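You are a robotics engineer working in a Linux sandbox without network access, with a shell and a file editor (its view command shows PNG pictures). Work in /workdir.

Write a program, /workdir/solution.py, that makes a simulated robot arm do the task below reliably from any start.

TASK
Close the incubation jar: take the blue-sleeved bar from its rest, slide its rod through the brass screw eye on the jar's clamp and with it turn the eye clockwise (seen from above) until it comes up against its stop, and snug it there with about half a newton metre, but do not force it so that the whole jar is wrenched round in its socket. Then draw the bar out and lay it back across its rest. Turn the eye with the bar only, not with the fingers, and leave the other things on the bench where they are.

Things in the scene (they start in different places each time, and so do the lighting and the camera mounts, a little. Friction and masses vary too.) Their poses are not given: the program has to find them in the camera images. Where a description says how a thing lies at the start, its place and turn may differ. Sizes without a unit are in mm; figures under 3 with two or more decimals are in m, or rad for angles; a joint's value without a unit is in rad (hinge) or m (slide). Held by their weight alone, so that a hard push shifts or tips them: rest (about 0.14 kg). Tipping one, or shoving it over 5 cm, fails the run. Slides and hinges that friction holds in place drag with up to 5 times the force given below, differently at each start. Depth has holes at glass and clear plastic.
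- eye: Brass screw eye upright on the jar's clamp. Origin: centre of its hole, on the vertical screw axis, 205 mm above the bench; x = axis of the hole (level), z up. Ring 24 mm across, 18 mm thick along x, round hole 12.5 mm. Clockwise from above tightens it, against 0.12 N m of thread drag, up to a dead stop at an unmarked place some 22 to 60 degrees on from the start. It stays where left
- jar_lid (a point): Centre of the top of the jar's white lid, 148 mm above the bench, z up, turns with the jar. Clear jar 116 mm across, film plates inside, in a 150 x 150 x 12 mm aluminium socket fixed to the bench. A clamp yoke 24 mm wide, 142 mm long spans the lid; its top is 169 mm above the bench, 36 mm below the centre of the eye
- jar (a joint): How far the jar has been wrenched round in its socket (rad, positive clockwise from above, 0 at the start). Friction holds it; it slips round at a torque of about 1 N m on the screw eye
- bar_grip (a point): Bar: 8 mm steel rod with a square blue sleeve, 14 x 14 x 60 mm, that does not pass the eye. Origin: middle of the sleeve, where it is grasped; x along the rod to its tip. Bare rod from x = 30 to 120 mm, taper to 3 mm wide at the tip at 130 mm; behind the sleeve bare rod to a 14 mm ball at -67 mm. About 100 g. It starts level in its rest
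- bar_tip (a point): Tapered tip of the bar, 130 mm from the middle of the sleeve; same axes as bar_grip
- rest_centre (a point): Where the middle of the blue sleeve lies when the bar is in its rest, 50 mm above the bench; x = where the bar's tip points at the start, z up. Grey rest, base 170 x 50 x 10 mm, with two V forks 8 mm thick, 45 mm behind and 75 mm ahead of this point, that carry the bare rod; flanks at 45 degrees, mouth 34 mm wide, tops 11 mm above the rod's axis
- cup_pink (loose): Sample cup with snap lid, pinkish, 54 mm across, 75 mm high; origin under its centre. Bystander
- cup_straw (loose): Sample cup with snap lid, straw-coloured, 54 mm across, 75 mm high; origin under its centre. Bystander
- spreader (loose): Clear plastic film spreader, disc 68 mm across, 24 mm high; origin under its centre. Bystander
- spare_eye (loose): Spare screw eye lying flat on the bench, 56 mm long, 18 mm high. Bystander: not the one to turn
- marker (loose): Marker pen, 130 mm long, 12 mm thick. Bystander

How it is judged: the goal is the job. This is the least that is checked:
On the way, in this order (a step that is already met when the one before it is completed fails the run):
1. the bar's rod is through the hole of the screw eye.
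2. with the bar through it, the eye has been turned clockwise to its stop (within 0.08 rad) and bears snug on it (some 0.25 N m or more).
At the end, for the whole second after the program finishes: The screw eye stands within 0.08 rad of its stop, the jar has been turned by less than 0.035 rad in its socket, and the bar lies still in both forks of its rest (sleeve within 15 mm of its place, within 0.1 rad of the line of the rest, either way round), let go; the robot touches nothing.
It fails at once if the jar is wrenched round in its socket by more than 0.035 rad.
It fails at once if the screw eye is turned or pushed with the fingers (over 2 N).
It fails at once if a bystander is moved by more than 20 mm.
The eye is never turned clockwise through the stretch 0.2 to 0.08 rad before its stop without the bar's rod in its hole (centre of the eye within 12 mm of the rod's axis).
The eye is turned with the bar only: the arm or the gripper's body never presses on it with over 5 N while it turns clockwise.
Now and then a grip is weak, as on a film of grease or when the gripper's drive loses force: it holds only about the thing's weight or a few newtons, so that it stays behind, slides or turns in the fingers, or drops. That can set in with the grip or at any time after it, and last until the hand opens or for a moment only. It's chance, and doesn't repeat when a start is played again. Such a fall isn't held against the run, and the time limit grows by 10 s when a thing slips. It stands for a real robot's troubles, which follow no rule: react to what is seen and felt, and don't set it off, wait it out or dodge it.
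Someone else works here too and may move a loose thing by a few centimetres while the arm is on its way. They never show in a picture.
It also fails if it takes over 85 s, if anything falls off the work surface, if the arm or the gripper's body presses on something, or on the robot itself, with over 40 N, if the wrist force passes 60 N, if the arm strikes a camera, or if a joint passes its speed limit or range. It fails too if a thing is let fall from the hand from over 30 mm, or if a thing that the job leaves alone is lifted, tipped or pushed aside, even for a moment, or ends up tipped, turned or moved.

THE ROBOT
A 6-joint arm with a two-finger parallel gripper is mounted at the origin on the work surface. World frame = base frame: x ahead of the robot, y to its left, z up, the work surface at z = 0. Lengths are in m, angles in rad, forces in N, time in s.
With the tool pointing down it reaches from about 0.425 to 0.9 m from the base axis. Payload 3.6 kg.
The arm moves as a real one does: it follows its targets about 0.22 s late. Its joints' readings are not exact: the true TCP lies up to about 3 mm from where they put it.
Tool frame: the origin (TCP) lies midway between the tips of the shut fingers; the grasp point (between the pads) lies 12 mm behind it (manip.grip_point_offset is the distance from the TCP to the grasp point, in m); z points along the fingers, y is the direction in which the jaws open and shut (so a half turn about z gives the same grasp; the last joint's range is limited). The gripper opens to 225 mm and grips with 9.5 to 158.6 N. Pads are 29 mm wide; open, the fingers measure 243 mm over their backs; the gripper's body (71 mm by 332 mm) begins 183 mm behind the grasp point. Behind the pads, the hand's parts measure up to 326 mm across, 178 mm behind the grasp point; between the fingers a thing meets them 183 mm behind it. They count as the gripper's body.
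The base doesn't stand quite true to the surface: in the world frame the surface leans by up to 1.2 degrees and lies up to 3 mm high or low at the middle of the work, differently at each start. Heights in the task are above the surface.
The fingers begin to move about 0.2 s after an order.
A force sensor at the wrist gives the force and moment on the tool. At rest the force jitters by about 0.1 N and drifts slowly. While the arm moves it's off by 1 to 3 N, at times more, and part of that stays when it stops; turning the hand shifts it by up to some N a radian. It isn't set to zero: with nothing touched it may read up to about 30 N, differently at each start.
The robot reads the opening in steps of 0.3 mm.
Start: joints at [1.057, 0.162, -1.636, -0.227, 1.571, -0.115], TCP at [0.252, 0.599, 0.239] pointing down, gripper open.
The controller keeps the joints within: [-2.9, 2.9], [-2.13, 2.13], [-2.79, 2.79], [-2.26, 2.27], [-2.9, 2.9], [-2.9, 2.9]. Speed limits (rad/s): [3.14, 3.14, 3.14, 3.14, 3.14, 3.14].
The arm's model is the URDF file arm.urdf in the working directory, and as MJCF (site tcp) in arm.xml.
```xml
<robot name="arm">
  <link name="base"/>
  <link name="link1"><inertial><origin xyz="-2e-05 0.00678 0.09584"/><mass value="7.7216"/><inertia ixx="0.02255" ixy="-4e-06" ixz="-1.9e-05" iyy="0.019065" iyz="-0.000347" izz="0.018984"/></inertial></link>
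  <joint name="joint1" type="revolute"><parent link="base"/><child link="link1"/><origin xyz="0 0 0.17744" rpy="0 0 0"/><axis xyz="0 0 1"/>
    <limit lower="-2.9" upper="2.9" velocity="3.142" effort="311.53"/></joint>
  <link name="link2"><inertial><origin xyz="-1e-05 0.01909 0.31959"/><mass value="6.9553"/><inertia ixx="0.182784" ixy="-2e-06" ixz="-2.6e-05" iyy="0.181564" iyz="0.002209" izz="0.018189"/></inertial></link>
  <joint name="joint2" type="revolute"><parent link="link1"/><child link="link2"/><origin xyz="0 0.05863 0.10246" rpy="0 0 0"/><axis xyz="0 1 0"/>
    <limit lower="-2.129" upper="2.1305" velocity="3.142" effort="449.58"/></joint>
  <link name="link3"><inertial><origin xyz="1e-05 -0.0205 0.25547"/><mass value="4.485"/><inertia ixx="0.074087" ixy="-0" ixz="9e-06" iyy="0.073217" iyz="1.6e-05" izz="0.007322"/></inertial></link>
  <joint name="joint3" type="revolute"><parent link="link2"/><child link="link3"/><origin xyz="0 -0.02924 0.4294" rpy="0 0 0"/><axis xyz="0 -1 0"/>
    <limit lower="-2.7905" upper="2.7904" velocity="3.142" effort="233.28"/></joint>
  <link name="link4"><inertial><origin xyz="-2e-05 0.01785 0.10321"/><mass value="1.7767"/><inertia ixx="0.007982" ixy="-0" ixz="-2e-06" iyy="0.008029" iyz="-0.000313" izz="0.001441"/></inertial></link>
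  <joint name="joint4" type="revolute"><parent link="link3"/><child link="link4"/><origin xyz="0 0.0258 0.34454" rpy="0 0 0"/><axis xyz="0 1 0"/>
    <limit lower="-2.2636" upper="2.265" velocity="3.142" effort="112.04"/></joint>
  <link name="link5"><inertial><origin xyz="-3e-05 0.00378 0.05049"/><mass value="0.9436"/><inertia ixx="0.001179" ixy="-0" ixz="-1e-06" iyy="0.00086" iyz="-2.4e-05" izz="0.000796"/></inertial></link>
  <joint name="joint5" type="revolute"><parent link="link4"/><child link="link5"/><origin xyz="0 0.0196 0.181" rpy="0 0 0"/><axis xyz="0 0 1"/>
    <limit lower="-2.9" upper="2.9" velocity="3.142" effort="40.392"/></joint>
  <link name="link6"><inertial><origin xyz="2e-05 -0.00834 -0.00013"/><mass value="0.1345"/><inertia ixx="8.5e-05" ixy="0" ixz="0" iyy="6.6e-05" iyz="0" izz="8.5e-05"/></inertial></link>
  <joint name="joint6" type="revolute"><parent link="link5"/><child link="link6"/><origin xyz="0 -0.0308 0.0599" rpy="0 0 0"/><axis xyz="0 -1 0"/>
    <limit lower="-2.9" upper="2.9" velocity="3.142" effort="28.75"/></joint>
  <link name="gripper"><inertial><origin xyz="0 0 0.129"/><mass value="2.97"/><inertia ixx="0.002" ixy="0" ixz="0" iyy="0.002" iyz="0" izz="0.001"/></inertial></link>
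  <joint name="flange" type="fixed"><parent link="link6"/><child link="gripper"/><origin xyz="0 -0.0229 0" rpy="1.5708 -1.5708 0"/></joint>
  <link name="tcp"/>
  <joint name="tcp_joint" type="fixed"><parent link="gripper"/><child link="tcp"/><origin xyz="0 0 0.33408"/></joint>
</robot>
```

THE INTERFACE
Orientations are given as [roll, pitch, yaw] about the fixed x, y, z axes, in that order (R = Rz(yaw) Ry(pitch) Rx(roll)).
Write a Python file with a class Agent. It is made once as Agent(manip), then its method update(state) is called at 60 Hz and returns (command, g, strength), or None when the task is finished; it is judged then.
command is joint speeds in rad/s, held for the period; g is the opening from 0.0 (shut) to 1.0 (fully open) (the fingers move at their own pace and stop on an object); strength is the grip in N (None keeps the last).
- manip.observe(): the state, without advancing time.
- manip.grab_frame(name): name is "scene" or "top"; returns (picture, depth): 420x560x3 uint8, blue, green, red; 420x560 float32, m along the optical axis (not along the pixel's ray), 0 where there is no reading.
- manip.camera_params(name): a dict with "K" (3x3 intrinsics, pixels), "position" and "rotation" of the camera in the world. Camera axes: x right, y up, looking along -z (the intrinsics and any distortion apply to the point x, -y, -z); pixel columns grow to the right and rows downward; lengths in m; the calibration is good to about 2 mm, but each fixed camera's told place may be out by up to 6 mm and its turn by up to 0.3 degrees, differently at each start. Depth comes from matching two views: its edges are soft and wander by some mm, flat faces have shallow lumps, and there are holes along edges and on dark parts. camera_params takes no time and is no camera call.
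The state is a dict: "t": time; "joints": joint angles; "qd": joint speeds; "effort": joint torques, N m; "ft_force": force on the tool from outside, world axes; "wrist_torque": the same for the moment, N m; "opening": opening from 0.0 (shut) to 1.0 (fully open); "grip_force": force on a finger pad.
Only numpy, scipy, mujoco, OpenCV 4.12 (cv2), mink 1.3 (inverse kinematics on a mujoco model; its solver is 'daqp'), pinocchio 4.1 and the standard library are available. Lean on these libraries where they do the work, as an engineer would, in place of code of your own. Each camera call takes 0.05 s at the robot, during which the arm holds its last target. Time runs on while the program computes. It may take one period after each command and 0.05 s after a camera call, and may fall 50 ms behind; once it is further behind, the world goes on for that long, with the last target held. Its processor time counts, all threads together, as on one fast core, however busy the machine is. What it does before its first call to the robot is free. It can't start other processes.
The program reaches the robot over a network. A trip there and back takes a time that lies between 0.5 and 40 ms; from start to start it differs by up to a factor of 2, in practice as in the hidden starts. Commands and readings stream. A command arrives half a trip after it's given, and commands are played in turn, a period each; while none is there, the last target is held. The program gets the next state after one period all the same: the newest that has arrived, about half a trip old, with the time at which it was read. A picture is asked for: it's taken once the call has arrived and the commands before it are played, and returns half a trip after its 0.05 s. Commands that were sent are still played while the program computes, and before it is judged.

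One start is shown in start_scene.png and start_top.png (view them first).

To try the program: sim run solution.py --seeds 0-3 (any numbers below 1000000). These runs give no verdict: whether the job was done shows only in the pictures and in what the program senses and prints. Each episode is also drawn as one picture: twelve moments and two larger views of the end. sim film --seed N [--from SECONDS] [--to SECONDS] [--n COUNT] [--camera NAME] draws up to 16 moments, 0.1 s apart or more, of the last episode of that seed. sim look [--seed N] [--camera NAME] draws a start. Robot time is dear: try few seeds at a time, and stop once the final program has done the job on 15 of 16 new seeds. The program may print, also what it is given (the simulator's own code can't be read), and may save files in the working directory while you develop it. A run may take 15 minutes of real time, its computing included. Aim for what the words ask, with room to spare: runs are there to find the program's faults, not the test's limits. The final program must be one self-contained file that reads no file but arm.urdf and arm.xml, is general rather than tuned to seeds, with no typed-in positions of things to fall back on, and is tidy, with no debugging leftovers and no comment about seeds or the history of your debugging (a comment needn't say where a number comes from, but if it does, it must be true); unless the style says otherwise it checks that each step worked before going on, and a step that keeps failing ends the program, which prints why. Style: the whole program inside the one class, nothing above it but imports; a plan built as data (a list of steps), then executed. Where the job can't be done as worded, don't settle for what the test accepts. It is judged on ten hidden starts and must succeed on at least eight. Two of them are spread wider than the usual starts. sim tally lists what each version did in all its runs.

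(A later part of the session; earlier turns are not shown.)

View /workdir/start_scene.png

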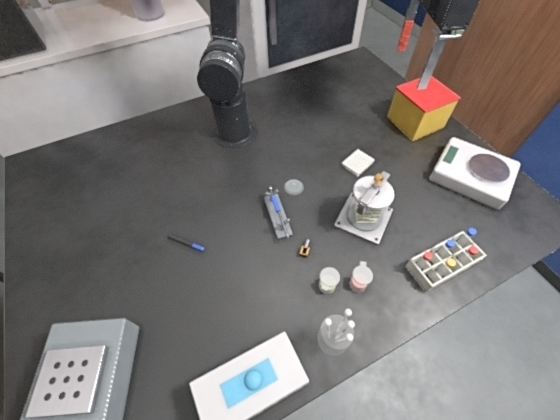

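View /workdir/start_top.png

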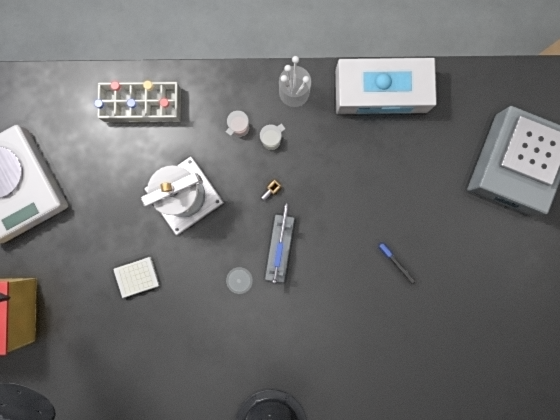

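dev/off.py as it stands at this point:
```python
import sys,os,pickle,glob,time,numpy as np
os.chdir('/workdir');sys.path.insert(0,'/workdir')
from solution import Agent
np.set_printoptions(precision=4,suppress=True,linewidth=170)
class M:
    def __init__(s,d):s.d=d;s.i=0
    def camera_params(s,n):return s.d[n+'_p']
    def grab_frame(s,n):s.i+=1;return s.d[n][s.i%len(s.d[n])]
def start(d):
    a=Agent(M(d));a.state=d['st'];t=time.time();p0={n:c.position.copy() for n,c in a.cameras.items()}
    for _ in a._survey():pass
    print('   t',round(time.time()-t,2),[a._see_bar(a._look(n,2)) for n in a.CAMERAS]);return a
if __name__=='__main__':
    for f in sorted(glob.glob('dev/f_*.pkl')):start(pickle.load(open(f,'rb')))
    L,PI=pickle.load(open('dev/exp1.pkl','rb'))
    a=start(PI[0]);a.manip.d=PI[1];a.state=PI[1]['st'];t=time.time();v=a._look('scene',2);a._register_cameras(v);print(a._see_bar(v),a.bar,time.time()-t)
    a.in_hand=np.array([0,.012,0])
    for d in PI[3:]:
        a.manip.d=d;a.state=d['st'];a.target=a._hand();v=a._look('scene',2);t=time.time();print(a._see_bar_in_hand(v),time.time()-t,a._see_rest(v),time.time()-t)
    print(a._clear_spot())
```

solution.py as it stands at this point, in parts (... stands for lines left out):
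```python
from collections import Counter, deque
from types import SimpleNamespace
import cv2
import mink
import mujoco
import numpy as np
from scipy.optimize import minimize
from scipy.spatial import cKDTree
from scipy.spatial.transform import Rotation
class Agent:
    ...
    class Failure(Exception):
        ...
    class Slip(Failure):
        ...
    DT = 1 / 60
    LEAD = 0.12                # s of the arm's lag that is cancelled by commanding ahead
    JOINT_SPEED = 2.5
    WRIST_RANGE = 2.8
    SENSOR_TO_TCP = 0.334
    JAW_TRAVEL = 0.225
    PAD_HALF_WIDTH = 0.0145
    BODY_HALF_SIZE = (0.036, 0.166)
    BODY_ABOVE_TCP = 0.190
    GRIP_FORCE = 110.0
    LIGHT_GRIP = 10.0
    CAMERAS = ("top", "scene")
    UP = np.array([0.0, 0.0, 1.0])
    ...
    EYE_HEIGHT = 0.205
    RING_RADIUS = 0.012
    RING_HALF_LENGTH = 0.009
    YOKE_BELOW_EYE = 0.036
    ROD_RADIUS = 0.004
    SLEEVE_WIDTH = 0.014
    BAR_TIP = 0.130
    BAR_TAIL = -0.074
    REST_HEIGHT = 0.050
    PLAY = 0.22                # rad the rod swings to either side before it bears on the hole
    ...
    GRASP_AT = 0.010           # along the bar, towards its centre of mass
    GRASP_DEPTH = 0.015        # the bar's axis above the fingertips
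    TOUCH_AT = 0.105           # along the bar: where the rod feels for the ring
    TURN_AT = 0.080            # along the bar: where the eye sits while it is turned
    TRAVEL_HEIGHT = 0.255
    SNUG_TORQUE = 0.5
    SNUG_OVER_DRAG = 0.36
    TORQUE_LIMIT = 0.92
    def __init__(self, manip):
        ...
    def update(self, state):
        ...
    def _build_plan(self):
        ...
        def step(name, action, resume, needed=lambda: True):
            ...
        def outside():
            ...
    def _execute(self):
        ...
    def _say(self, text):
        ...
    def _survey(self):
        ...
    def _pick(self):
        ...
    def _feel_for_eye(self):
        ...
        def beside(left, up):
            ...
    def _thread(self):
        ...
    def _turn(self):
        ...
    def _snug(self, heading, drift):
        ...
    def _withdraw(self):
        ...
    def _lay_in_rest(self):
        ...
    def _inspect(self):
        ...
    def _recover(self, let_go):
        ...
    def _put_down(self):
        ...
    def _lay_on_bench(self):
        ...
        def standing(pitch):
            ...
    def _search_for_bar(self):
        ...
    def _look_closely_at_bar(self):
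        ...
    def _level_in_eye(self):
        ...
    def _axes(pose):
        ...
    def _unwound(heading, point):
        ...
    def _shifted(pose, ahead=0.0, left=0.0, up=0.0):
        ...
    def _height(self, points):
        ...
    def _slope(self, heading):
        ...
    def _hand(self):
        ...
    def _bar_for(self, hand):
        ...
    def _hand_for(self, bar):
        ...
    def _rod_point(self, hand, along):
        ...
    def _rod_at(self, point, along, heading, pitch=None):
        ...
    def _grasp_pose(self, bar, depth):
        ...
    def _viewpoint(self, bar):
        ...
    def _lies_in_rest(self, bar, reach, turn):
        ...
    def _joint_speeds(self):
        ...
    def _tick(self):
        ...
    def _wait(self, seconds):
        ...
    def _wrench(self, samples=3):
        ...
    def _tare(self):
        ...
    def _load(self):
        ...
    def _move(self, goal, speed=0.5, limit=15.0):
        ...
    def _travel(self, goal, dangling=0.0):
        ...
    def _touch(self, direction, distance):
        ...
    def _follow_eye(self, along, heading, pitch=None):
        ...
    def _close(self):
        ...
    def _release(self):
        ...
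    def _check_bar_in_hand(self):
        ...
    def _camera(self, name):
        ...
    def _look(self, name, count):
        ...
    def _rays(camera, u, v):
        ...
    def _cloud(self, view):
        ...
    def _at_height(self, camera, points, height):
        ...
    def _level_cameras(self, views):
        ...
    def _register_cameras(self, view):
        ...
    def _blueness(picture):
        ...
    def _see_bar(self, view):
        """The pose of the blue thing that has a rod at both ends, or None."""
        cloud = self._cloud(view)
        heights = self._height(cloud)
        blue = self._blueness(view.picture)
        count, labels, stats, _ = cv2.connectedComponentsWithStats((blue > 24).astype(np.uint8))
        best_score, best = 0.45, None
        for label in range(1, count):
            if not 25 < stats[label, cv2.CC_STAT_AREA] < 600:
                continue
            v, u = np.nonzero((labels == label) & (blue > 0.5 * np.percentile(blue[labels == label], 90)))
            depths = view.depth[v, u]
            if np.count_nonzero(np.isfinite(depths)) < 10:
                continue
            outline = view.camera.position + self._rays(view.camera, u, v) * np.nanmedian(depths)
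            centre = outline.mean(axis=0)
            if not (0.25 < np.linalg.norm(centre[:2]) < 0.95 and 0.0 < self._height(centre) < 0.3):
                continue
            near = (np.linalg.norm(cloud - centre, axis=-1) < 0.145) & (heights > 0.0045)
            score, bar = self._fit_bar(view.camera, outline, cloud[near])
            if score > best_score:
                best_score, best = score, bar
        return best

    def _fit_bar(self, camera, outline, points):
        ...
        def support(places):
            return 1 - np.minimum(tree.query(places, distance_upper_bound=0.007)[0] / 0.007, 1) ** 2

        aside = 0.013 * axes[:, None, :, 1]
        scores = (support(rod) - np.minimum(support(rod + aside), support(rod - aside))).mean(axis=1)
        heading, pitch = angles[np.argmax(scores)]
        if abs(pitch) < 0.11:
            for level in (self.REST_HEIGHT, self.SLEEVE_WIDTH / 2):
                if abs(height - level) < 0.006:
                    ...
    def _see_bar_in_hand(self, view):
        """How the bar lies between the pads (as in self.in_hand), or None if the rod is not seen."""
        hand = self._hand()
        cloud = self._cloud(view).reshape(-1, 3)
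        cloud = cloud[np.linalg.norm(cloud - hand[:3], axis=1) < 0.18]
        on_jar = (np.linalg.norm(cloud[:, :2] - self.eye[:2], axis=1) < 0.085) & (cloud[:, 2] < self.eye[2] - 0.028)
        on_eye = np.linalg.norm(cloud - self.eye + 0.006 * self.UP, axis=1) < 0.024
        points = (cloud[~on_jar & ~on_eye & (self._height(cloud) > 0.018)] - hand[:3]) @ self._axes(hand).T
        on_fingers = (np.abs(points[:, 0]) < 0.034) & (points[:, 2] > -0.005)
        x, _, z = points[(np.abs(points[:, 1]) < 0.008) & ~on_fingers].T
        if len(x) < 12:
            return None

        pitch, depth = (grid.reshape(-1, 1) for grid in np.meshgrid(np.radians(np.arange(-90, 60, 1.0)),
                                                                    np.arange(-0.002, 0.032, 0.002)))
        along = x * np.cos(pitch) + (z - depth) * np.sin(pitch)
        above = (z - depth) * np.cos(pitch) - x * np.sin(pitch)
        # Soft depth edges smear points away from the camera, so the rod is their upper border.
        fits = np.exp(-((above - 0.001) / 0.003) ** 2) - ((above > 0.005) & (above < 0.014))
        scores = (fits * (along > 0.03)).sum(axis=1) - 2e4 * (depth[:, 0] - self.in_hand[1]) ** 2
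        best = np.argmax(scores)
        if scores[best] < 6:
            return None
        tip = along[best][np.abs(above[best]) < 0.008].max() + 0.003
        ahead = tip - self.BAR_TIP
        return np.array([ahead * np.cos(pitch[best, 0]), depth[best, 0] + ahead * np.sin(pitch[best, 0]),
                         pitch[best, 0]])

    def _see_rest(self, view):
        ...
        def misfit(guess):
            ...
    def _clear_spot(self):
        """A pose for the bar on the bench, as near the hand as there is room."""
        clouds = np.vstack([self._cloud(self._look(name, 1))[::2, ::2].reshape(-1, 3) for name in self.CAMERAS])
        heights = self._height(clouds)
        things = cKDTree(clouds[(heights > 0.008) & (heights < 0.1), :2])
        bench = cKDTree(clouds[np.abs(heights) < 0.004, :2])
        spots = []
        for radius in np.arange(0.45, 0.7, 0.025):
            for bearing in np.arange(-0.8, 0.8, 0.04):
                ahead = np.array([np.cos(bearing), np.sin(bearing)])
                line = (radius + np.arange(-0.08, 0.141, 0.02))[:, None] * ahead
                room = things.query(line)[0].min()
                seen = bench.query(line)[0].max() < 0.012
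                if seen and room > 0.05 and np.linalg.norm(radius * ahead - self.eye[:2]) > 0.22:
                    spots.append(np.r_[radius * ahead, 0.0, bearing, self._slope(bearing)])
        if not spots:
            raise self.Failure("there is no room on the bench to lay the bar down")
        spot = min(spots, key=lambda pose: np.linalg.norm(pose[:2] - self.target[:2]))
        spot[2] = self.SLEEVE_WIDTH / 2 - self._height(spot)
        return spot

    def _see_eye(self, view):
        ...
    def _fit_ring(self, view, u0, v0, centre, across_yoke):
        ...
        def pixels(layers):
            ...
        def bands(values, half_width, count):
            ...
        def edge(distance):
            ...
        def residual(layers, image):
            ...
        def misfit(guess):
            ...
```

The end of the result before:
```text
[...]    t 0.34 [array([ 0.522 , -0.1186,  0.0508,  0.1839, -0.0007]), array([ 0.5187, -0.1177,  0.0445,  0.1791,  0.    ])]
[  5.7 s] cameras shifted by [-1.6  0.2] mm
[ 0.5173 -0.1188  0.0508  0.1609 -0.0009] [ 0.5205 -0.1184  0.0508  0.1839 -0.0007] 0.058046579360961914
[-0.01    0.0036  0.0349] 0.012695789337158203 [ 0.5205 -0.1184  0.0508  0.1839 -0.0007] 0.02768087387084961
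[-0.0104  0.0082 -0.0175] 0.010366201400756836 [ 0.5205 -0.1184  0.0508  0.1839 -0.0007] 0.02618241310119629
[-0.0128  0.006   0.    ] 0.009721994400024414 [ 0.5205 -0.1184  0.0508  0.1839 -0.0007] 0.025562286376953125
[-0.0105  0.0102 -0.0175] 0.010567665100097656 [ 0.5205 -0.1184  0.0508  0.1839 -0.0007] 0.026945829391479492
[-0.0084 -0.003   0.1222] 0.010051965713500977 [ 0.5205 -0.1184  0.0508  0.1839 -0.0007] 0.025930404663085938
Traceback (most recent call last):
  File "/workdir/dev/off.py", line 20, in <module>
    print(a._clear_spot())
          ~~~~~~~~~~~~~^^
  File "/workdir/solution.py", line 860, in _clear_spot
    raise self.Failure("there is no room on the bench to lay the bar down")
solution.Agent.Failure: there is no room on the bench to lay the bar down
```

```bash
cd /workdir; python - <<'E'
s=open('solution.py').read()
s=s.replace("* np.nanmedian(depths)","* np.nanpercentile(depths, 30)")
s=s.replace("if abs(height - level) < 0.006:","if abs(height - level) < 0.008:")
s=s.replace("""self._look(name, 1))[::2, ::2].reshape(-1, 3) for name in self.CAMERAS])""","""self._look(name, 2))[::2, ::2].reshape(-1, 3) for name in self.CAMERAS])""")
s=s.replace("(heights > 0.008) & (heights < 0.1)","(heights > 0.009) & (heights < 0.1)")
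s=s.replace("""                room = things.query(line)[0].min()
                seen = bench.query(line)[0].max() < 0.012
                if seen and room > 0.05 and""","""                aside = 0.03 * np.array([-ahead[1], ahead[0]])
                room = things.query(line, k=[4])[0].min()
                seen = bench.query(np.vstack([line - aside, line, line + aside]))[0].max() < 0.012
                if seen and room > 0.045 and""")
s=s.replace("- 2e4 * (depth","- 8e4 * (depth")
open('solution.py','w').write(s)
E
python dev/off.py | tail -22
cat > dev/tail.py <<'E'

import pickle as _pk, time as _tm, sys as _sys
_Base=Agent
class Agent(_Base):
    def __init__(s,m):
        s.log=[];s.pics=[];s.ld=None;super().__init__(m)
    def _load(s):
        s.ld=super()._load();return s.ld
    def _look(s,n,c):
        v=super()._look(n,c);s.pics.append(dict(name=n,pic=v.picture.astype(np.float16),depth=v.depth.astype(np.float32),cam=(v.camera.K,v.camera.position.copy(),v.camera.rotation),st=s.state,bench=s.bench,eye=s.eye,in_hand=s.in_hand.copy(),rest=None if s.rest is None else s.rest.copy(),tag=s.tagf()));return v
    def _see_bar_in_hand(s,v):
        r=super()._see_bar_in_hand(v);s._say('   inhand '+s.tagf()+' '+str(None if r is None else ((r-s.in_hand)*1e3).round()));return r
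    def tagf(s):
        g=s.script;n=[]
        f=_sys._getframe()
        while f: n.append(f.f_code.co_name);f=f.f_back
        if '_execute' in n: return n[n.index('_execute')-1]
        g=g.gi_yieldfrom
        return '' if g is None else g.__name__+(g.gi_yieldfrom.__name__ if g.gi_yieldfrom is not None and g.gi_yieldfrom.__name__ in('_touch','_snug') else '')
    def hook(s,r):return r
    def update(s,st):
        s.ld=None;r=super().update(st)
        s.log.append(dict(st,target=s.target.copy(),hand=s._hand(),eye=s.eye,tag=s.tagf(),ld=None if s.ld is None else list(vars(s.ld).values())))
        if r is None or (st['t']>83 and not hasattr(s,'dumped')):
            s.dumped=1;fn='/workdir/dev/log_%d.pkl'%(_tm.time()*1000%1e9);print(fn);_pk.dump((s.log,s.pics),open(fn,'wb'))
        return r and s.hook(r)
E
cat > dev/go.sh <<'E'
cd /workdir; cat solution.py dev/tail.py $2 > dev/run.py; sim run dev/run.py --seeds $1
E
bash dev/go.sh 0-1
```

```text
[  0.0 s] bar at [ 0.526 -0.052  0.049 -0.359], eye at [0.636 0.143 0.207], hole -0.13 rad
   t 0.34 [array([ 0.5265, -0.0522,  0.0488, -0.3641, -0.0018]), array([ 0.5263, -0.0521,  0.0488, -0.349 , -0.0013])]
[  0.0 s] bar at [ 0.567  0.144  0.05  -0.068], eye at [ 0.557 -0.116  0.205], hole 0.44 rad
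   t 0.35 [array([ 0.5669,  0.1441,  0.0502, -0.0618, -0.0185]), array([ 0.5669,  0.144 ,  0.0502, -0.0744, -0.0185])]
[  0.0 s] bar at [ 0.477  0.218  0.048 -0.262], eye at [ 0.545 -0.094  0.204], hole 0.29 rad
   t 0.32 [array([ 0.4767,  0.2178,  0.0484, -0.2597,  0.0186]), array([ 0.4765,  0.218 ,  0.0484, -0.2696,  0.0183])]
[  0.0 s] bar at [ 0.522 -0.119  0.051  0.174], eye at [0.607 0.099 0.209], hole 0.20 rad
   t 0.35 [array([ 0.5219, -0.1186,  0.0508,  0.1766, -0.0009]), array([ 0.522 , -0.1186,  0.0508,  0.1694, -0.001 ])]
[  0.0 s] bar at [ 0.532  0.14   0.052 -0.37 ], eye at [ 0.503 -0.176  0.202], hole -0.16 rad
   t 0.34 [array([ 0.5318,  0.1397,  0.0517, -0.3674, -0.0079]), array([ 0.5319,  0.1397,  0.0517, -0.3689, -0.0079])]
[  0.0 s] bar at [ 0.469 -0.125  0.052 -0.269], eye at [0.529 0.153 0.205], hole -0.16 rad
   t 0.35 [array([ 0.4695, -0.1252,  0.0518, -0.2722, -0.0131]), array([ 0.4695, -0.1252,  0.0518, -0.2547, -0.0133])]
[  0.0 s] bar at [ 0.522 -0.119  0.051  0.191], eye at [0.607 0.099 0.209], hole 0.22 rad
   t 0.36 [array([ 0.522 , -0.1186,  0.0508,  0.1839, -0.0007]), array([ 0.522 , -0.1186,  0.0508,  0.1792, -0.0003])]
[  5.7 s] cameras shifted by [-1.6  0.2] mm
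[ 0.5173 -0.1188  0.0508  0.173  -0.0004] [ 0.5205 -0.1184  0.0508  0.1914 -0.0002] 0.06761026382446289
[-0.0101  0.008   0.    ] 0.015244007110595703 [ 0.5205 -0.1184  0.0508  0.1914 -0.0002] 0.03230547904968262
[-0.0104  0.0104 -0.0349] 0.011998891830444336 [ 0.5205 -0.1184  0.0508  0.1914 -0.0002] 0.029385805130004883
[-0.0128  0.0107 -0.0524] 0.011056661605834961 [ 0.5205 -0.1184  0.0508  0.1914 -0.0002] 0.028802871704101562
[-0.0105  0.0102 -0.0175] 0.01197957992553711 [ 0.5205 -0.1184  0.0508  0.1914 -0.0002] 0.029043197631835938
[-0.009  0.012  0.   ] 0.010848760604858398 [ 0.5205 -0.1184  0.0508  0.1914 -0.0002] 0.028151750564575195
[ 0.4145 -0.1752  0.0073 -0.4    -0.0082]
seed 0: ran (65.63 s, 0.57 s of it while the program computed)
  peaks (forces smoothed over 0.04 s; joint_speed as a share of its limit): {'wrist_N': 21.98, 'joint_speed': 0.69}
  printed:
    [  0.0 s] bar at [ 0.522 -0.119  0.051  0.182], eye at [0.607 0.099 0.209], hole 0.21 rad
    [  4.5 s] cameras shifted by [-3.  -0.5] mm
    [  7.4 s]    inhand _pick [ -8.  -3. -17.]
    [  9.9 s]    inhand _feel_for_eye [ -28.   14. -279.]
    [  9.9 s] feel failed: the bar has slid -28 mm and turned -0.28 rad in the fingers
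    [ 10.3 s]    inhand _recover [  -5.   -1. -105.]
    [ 20.5 s]    inhand _pick [-7. -5. 17.]
    [ 23.0 s]    inhand _feel_for_eye [ -9.   2. -70.]
    [ 29.1 s] ring felt 26.0 mm wide, 1.7 mm left of and -0.2 mm above where it was expected
    [ 34.9 s]    inhand _thread [-4. -1.  0.]
    [ 34.9 s] the rod is through the eye
    [ 53.6 s] snug at 0.47 N m, against a thread drag of 0.14 N m
    [ 57.1 s]    inhand _withdraw [-12.   0. -52.]
    [ 60.0 s]    inhand _lay_in_rest [ -7.  -3. -17.]
    [ 60.0 s] the rest has moved by [-7.  2.] mm
    [ 64.1 s] done: the eye is snug and the bar is back in its rest
    /workdir/dev/log_223521893.pkl
seed 1: ran (45.85 s, 0.56 s of it while the program computed)
  peaks (forces smoothed over 0.04 s; joint_speed as a share of its limit): {'wrist_N': 12.65, 'joint_speed': 0.46}
  printed:
    [  0.0 s] bar at [ 0.567  0.144  0.05  -0.059], eye at [ 0.557 -0.116  0.205], hole 0.44 rad
    [  3.8 s] cameras shifted by [ 0.4 -2. ] mm
    [  6.7 s]    inhand _pick [ -8.   0. -70.]
    [  9.4 s]    inhand _feel_for_eye [-7. -7.  0.]
    [ 15.8 s] ring felt 24.5 mm wide, 0.3 mm left of and 1.2 mm above where it was expected
    [ 21.6 s]    inhand _thread [ -4.  -1. -17.]
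    [ 21.6 s] the rod is through the eye
    [ 33.9 s] snug at 0.47 N m, against a thread drag of 0.12 N m
    [ 37.3 s]    inhand _withdraw [-11.  -2. -35.]
    [ 40.2 s]    inhand _lay_in_rest [ -8.  -2. -35.]
    [ 44.3 s] done: the eye is snug and the bar is back in its rest
    /workdir/dev/log_223504701.pkl
seed 0 drawn, picture: /workdir/pics/film_9_0.png
seed 1 drawn, picture: /workdir/pics/film_9_1.png
2 run
```

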